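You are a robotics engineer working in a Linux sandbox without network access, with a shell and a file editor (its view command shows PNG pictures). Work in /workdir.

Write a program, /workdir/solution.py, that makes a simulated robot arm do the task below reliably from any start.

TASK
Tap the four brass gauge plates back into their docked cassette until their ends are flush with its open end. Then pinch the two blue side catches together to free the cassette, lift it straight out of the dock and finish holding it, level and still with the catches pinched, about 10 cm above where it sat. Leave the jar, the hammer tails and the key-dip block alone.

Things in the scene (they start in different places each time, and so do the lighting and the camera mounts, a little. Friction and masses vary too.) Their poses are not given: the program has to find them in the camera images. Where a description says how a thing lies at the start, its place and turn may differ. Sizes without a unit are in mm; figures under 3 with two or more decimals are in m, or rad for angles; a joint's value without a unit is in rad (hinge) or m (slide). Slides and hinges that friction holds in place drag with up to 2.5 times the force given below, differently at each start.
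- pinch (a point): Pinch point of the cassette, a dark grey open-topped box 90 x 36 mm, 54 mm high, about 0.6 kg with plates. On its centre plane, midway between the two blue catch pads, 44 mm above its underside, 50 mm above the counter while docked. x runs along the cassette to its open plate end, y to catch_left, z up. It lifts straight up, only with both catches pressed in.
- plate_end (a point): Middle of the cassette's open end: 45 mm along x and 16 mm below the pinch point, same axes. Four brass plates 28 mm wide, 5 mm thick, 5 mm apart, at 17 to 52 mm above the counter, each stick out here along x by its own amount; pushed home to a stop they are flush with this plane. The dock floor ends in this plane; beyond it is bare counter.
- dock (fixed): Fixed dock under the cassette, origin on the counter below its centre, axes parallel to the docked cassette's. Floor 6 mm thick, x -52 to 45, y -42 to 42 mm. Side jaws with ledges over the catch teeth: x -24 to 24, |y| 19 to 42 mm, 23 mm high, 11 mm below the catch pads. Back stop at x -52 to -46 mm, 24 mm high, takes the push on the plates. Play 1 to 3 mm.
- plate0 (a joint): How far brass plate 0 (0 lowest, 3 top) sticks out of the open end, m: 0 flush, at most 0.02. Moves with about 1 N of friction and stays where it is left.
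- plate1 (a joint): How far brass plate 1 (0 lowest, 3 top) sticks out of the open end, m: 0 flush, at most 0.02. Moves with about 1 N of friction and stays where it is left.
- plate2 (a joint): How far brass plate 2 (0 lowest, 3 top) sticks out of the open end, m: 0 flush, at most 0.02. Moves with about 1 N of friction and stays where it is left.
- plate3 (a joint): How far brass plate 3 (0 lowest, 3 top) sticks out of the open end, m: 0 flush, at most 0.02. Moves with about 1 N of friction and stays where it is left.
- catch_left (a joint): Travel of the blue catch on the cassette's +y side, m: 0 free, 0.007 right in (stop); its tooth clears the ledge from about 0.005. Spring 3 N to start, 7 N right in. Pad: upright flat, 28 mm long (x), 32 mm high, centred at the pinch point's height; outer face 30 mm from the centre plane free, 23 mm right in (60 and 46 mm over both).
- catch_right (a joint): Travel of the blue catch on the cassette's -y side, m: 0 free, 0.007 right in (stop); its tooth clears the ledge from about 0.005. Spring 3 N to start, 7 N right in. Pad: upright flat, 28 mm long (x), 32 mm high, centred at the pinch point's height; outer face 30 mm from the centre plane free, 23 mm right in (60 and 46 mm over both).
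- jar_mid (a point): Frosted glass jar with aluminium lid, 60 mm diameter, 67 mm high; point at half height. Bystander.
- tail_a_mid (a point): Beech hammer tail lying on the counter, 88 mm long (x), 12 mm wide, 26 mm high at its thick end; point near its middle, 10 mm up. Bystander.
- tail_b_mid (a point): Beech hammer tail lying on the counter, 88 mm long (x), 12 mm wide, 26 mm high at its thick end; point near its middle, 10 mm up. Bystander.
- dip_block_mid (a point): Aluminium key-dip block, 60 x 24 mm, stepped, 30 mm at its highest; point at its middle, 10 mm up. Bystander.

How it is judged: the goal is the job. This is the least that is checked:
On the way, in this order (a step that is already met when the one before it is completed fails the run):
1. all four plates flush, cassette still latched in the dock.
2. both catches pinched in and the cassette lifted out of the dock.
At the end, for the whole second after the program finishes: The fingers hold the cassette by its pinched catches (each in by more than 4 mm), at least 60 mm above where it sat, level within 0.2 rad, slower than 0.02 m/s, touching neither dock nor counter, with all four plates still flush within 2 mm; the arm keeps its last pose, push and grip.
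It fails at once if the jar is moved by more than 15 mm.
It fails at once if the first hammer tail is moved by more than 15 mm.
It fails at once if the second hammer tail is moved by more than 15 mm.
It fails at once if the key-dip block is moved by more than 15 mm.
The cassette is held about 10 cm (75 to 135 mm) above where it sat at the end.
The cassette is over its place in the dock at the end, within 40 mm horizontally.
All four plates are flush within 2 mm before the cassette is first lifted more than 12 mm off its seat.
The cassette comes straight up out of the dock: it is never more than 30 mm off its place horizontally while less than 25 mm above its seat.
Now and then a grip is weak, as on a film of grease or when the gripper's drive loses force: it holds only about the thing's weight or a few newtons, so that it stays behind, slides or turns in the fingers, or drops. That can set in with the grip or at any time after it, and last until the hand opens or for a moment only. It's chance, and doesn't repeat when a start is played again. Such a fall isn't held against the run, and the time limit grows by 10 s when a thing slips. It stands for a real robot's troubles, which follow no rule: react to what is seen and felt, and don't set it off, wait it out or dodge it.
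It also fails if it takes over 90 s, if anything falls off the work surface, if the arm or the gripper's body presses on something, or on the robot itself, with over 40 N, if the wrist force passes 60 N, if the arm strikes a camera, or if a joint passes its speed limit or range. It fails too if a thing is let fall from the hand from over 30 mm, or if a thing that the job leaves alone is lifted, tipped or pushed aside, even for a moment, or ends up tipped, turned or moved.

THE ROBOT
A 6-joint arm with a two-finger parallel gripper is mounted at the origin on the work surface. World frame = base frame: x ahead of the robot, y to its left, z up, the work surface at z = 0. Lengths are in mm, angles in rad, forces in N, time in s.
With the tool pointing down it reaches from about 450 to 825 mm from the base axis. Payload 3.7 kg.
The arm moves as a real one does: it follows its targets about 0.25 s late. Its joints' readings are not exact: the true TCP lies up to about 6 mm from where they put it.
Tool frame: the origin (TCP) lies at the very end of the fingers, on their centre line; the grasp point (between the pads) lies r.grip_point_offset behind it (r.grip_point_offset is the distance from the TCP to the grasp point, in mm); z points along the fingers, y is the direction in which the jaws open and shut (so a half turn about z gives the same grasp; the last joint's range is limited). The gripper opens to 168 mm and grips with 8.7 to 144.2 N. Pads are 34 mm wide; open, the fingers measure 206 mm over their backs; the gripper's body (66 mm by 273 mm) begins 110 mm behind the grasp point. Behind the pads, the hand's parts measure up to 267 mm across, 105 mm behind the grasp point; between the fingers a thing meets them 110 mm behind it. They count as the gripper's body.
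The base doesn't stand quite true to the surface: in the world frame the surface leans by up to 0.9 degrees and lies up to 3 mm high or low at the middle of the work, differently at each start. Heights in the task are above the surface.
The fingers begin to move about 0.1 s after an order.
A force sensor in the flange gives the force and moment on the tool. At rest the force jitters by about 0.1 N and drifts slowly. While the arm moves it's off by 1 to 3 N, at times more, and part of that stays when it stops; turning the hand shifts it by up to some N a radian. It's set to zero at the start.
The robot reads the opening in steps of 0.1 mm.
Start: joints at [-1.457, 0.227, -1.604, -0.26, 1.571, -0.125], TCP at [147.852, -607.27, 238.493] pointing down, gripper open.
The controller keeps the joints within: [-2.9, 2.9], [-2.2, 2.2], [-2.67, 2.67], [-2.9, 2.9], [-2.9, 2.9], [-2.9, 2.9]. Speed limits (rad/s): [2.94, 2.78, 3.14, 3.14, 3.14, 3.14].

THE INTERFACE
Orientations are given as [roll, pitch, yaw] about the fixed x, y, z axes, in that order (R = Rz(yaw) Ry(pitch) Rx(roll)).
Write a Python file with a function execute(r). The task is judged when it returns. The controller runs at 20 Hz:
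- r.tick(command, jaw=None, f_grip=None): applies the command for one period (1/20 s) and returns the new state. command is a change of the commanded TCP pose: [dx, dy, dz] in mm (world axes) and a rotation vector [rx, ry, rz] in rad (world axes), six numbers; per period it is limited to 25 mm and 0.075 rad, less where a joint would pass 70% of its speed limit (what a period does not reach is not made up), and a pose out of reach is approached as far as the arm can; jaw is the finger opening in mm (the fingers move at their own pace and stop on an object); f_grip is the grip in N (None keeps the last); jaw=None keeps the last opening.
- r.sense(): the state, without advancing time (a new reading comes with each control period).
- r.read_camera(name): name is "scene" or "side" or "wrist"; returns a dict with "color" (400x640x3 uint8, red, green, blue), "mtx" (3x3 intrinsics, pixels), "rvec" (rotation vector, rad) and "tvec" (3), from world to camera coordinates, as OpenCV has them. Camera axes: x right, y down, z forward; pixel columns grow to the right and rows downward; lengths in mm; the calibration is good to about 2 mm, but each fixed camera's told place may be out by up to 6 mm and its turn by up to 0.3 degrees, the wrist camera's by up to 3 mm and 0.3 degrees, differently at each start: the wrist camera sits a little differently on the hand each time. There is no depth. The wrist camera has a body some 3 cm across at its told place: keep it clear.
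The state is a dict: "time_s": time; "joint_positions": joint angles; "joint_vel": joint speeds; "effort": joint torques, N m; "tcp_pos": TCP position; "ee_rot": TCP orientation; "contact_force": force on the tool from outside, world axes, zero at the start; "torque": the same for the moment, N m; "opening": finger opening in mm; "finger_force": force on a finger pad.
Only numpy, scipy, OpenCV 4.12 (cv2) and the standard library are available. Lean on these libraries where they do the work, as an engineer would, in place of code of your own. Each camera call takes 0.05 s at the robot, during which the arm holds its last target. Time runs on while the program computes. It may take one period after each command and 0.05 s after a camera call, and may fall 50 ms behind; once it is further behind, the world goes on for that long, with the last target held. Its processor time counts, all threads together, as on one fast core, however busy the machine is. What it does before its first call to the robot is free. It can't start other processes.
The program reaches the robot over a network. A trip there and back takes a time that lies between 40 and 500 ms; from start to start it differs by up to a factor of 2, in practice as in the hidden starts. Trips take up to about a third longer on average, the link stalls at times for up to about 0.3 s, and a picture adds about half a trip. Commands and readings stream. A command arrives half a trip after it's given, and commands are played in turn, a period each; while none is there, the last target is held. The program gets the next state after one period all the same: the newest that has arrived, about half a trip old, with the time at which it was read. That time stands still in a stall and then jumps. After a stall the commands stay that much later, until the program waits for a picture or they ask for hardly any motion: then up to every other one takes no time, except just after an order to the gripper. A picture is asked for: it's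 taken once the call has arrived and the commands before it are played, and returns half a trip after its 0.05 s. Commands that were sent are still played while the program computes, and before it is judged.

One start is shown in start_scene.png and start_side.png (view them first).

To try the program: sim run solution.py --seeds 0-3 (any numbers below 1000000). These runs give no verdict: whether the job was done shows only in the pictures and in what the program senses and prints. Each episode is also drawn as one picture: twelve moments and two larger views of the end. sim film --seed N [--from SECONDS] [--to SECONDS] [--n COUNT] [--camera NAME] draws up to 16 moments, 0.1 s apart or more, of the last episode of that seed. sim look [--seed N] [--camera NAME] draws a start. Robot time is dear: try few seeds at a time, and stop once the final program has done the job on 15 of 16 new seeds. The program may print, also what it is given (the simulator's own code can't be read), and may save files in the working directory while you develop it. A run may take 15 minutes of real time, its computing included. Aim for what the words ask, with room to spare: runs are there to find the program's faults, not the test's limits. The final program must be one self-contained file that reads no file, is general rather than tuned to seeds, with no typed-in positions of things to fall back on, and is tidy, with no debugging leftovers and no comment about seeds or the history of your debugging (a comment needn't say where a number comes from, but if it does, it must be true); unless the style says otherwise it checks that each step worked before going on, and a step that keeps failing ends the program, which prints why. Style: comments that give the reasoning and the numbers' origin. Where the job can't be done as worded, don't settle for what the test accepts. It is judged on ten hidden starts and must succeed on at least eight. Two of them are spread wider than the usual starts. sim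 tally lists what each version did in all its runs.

View /workdir/start_scene.png

View /workdir/start_side.png

```bash
cd /workdir; ls -la; sim --help; nproc; python3 -c "import cv2,scipy,numpy;print(cv2.__version__,scipy.__version__,numpy.__version__)"
```

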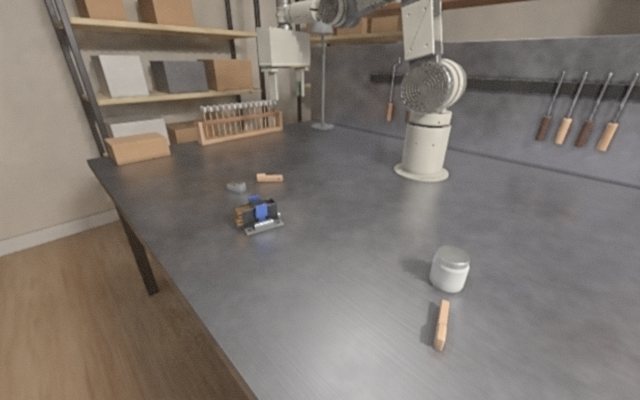

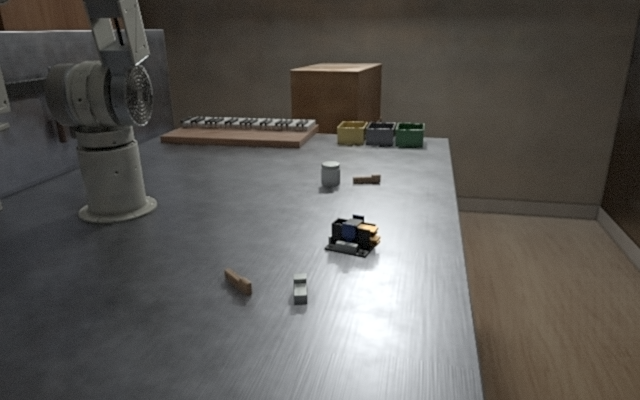

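```text
total 632
drwxr-xr-x  3 agent agent   4096 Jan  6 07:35 .
drwxr-xr-x 23 root  root    4096 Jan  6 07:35 ..
drwxr-xr-x  2 agent agent   4096 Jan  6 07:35 pics
-rw-r--r--  1 agent agent 321477 Jan  1  1970 start_scene.png
-rw-r--r--  1 agent agent 309210 Jan  1  1970 start_side.png
usage: sim [-h] {run,look,film,tally} ...

positional arguments:
  {run,look,film,tally}

options:
  -h, --help            show this help message and exit
4
4.12.0 1.16.1 2.3.5
```

```bash
cd /workdir; for c in run look film tally; do sim $c --help; done; ls pics; for s in 0 1 2 3 4 5; do sim look --seed $s; done; sim look --seed 0 --camera wrist; ls pics
```

```text
usage: sim run [-h] [--seeds SEEDS] [--film] program

positional arguments:
  program

options:
  -h, --help     show this help message and exit
  --seeds SEEDS
  --film
usage: sim look [-h] [--seed SEED] [--camera CAMERA]

options:
  -h, --help       show this help message and exit
  --seed SEED
  --camera CAMERA
usage: sim film [-h] [--seed SEED] [--from START] [--to STOP] [--n N]
                [--camera CAMERA]

options:
  -h, --help       show this help message and exit
  --seed SEED
  --from START
  --to STOP
  --n N
  --camera CAMERA
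usage: sim tally [-h] [program]

positional arguments:
  program

options:
  -h, --help  show this help message and exit
picture: /workdir/pics/look_1.png
picture: /workdir/pics/look_2.png
picture: /workdir/pics/look_3.png
picture: /workdir/pics/look_4.png
picture: /workdir/pics/look_5.png
picture: /workdir/pics/look_6.png
picture: /workdir/pics/look_7.png
look_1.png
look_2.png
look_3.png
look_4.png
look_5.png
look_6.png
look_7.png
```

```bash
cd /workdir; python3 -c "
import cv2,numpy as np
I=[cv2.imread(f'pics/look_{i}.png') for i in range(1,8)]
print([i.shape for i in I])
cv2.imwrite('m.png',np.vstack([np.hstack(I[0:2]),np.hstack(I[2:4]),np.hstack(I[4:6])]))"
```

View /workdir/m.png

View /workdir/pics/look_7.png

```text
[(400, 640, 3), (400, 640, 3), (400, 640, 3), (400, 640, 3), (400, 640, 3), (400, 640, 3), (400, 640, 3)]
```

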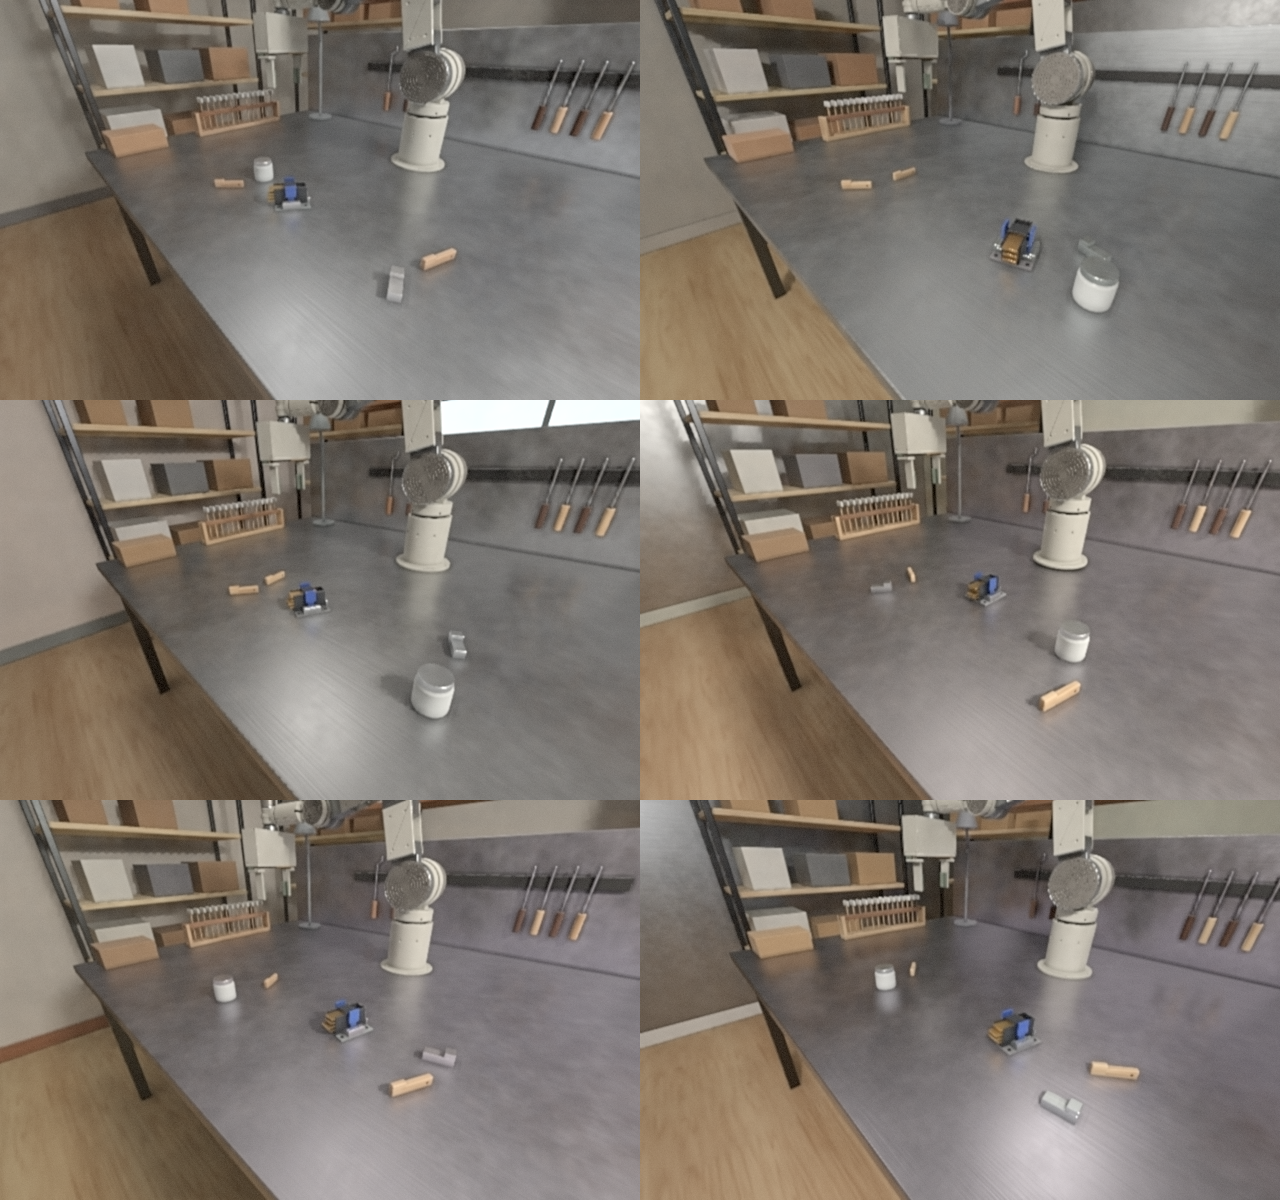

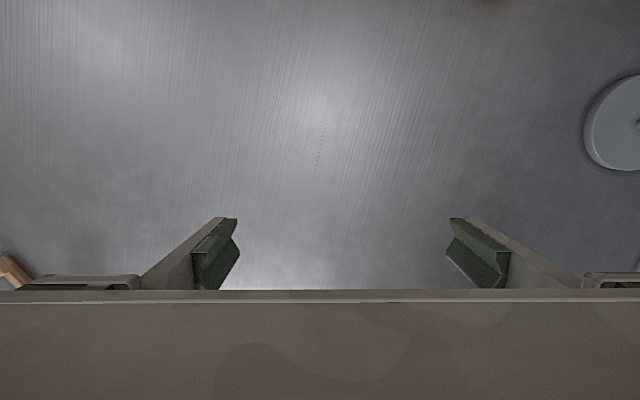

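```bash
cd /workdir; mkdir -p d; cat > ex1.py <<'E'
import numpy as np, cv2, pickle, time
from scipy.spatial.transform import Rotation as Ro
np.set_printoptions(precision=3,suppress=True,linewidth=150)
def execute(r):
    s=r.sense(); print(s, r.grip_point_offset, [a for a in dir(r) if a[0]!='_'])
    out={}
    def snap(n,tag):
        c=r.read_camera(n); s=r.sense(); out[tag]=(c,s); 
        R=cv2.Rodrigues(np.array(c['rvec'],float))[0]; C=-R.T@np.array(c['tvec']).ravel()
        Rt=Ro.from_euler('xyz',s['ee_rot']).as_matrix()
        print(tag,s['time_s'],C,np.array(c['mtx']).ravel())
        if n=='wrist': print(Rt.T@(C-s['tcp_pos']),(Rt.T@R.T).ravel(),s['tcp_pos'],s['joint_positions'])
        return c,R,C
    rays=[]
    for n in('scene','side','wrist'):
        c,R,C=snap(n,n)
        if n=='wrist':break
        im=c['color'].astype(int); m=(im[...,2]-im[...,0]>25)&(im[...,2]>1.5*im[...,0])&(im[...,2]>1.3*im[...,1])
        v,u=np.nonzero(m); print(len(u))
        if len(u):
            d=R.T@np.linalg.solve(c['mtx'],[np.median(u),np.median(v),1]); p=C+d*(50-C[2])/d[2]; print(p); rays.append(p)
    P=rays[0]
    st={'p':np.array(s['tcp_pos'],float),'R':Ro.from_euler('xyz',s['ee_rot'])}
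    def move(p,R,jaw=None,v=250):
        p=np.array(p,float);dr=(R*st['R'].inv()).as_rotvec(); dp=p-st['p']
        n=int(max(np.linalg.norm(dp)/v,np.linalg.norm(dr)/0.7)*20*1.5)+4
        f=np.diff(0.5-0.5*np.cos(np.linspace(0,np.pi,n+1)))
        for a in f: r.tick(list(dp*a)+list(dr*a),jaw=jaw)
        for _ in range(20): s=r.tick([0]*6)
        st['p']=p;st['R']=R; print('err',s['tcp_pos']-p,s['contact_force'])
    R0=st['R']; 
    a0=np.arctan2(st['p'][1],st['p'][0]); a1=np.arctan2(P[1],P[0])
    for a in ((a0+a1)/2,):
        move([620*np.cos(a),620*np.sin(a),238],Ro.from_rotvec([0,0,a-a0])*R0)
    R1=Ro.from_rotvec([0,0,a1-a0])*R0
    move([P[0],P[1],200],R1); snap('wrist','w200')
    move([P[0],P[1],110],R1); snap('wrist','w110')
    snap('scene','s110');snap('side','d110')
    move([P[0],P[1],110],R1,jaw=0); snap('wrist','w110c')
    snap('scene','s110c');snap('side','d110c')
    pickle.dump(out,open('d/ex1_%d.pk'%int(P[0]),'wb'))
E
sim run ex1.py --seeds 1; ls d
```

```text
seed 1: ran (18.82 s)
  peaks (forces smoothed over 0.04 s; joint_speed as a share of its limit): {'wrist_N': 1.51, 'joint_speed': 0.15}
  printed:
    {'time_s': 0.0, 'joint_positions': array([-1.457,  0.227, -1.604, -0.26 ,  1.571, -0.125]), 'joint_vel': array([-0.   ,  0.   , -0.   ,  0.   ,  0.001,  0.001]), 'effort': array([  0.582, -49.819,  37.053,  -8.798,   0.061,   0.019]), 'tcp_pos': array([ 147.829, -607.109,  238.344]), 'ee_rot': array([-3.142,  0.001, -1.332]), 'contact_force': array([0., 0., 0.]), 'torque': array([0.005, 0.003, 0.002]), 'finger_force': 0.0, 'opening': 168.02100000000002} 11.5 ['MotionError', 'grip_point_offset', 'read_camera', 'sense', 'tick']
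    scene 0.4167 [994.944 416.318 350.529] [274.836   0.    318.621   0.    274.836 199.9     0.      0.      1.   ]
    81
    [570.123 217.273  50.   ]
    side 1.0917 [  818.066 -1036.642   447.103] [476.568   0.    315.969   0.    476.568 203.914   0.      0.      1.   ]
    172
    [581.721 153.519  50.   ]
    wrist 1.7083 [ 182.871 -687.451  457.715] [290.885   0.    322.919   0.    290.885 199.421   0.      0.      1.   ]
    [  86.23   -15.058 -219.381] [ 0.    -0.967 -0.254  1.    -0.     0.001 -0.001 -0.254  0.967] [ 147.829 -607.122  238.375] [-1.457  0.227 -1.604 -0.26   1.571 -0.125]
    err [-0.32  -0.555  0.271] [0.619 2.565 0.244]
    err [ 0.136 -0.76   0.333] [0.617 6.329 0.021]
    w200 10.8167 [645.377 261.821 419.587] [290.885   0.    322.919   0.    290.885 199.421   0.      0.      1.   ]
    [  86.217  -15.012 -219.421] [ 0.    -0.967 -0.254  1.    -0.     0.001 -0.001 -0.254  0.967] [570.166 217.1   200.162] [ 0.236  0.22  -1.736 -0.386  1.571 -0.128]
    err [ 0.376 -0.066  1.615] [0.235 6.21  0.56 ]
    w110 13.1333 [645.375 261.904 329.769] [290.885   0.    322.919   0.    290.885 199.421   0.      0.      1.   ]
    [  86.241  -15.073 -219.534] [ 0.    -0.967 -0.254  1.    -0.     0.001 -0.001 -0.254  0.967] [570.177 217.117 110.226] [ 0.236  0.358 -1.871 -0.659  1.571 -0.128]
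    s110 13.7167 [994.944 416.318 350.529] [274.836   0.    318.621   0.    274.836 199.9     0.      0.      1.   ]
    d110 14.2917 [  818.066 -1036.642   447.103] [476.568   0.    315.969   0.    476.568 203.914   0.      0.      1.   ]
    err [ 0.026 -0.164  0.146] [0.685 6.518 0.501]
    w110c 16.1167 [645.356 261.9   329.541] [290.885   0.    322.919   0.    290.885 199.421   0.      0.      1.   ]
    [  86.225  -15.057 -219.384] [ 0.    -0.967 -0.254  1.    -0.     0.001 -0.001 -0.254  0.967] [570.147 217.126 110.157] [ 0.236  0.358 -1.871 -0.659  1.571 -0.128]
    s110c 16.7083 [994.944 416.318 350.529] [274.836   0.    318.621   0.    274.836 199.9     0.      0.      1.   ]
    d110c 17.2667 [  818.066 -1036.642   447.103] [476.568   0.    315.969   0.    476.568 203.914   0.      0.      1.   ]
seed 1 drawn, picture: /workdir/pics/film_1_1.png
1 run
ex1_570.pk
```

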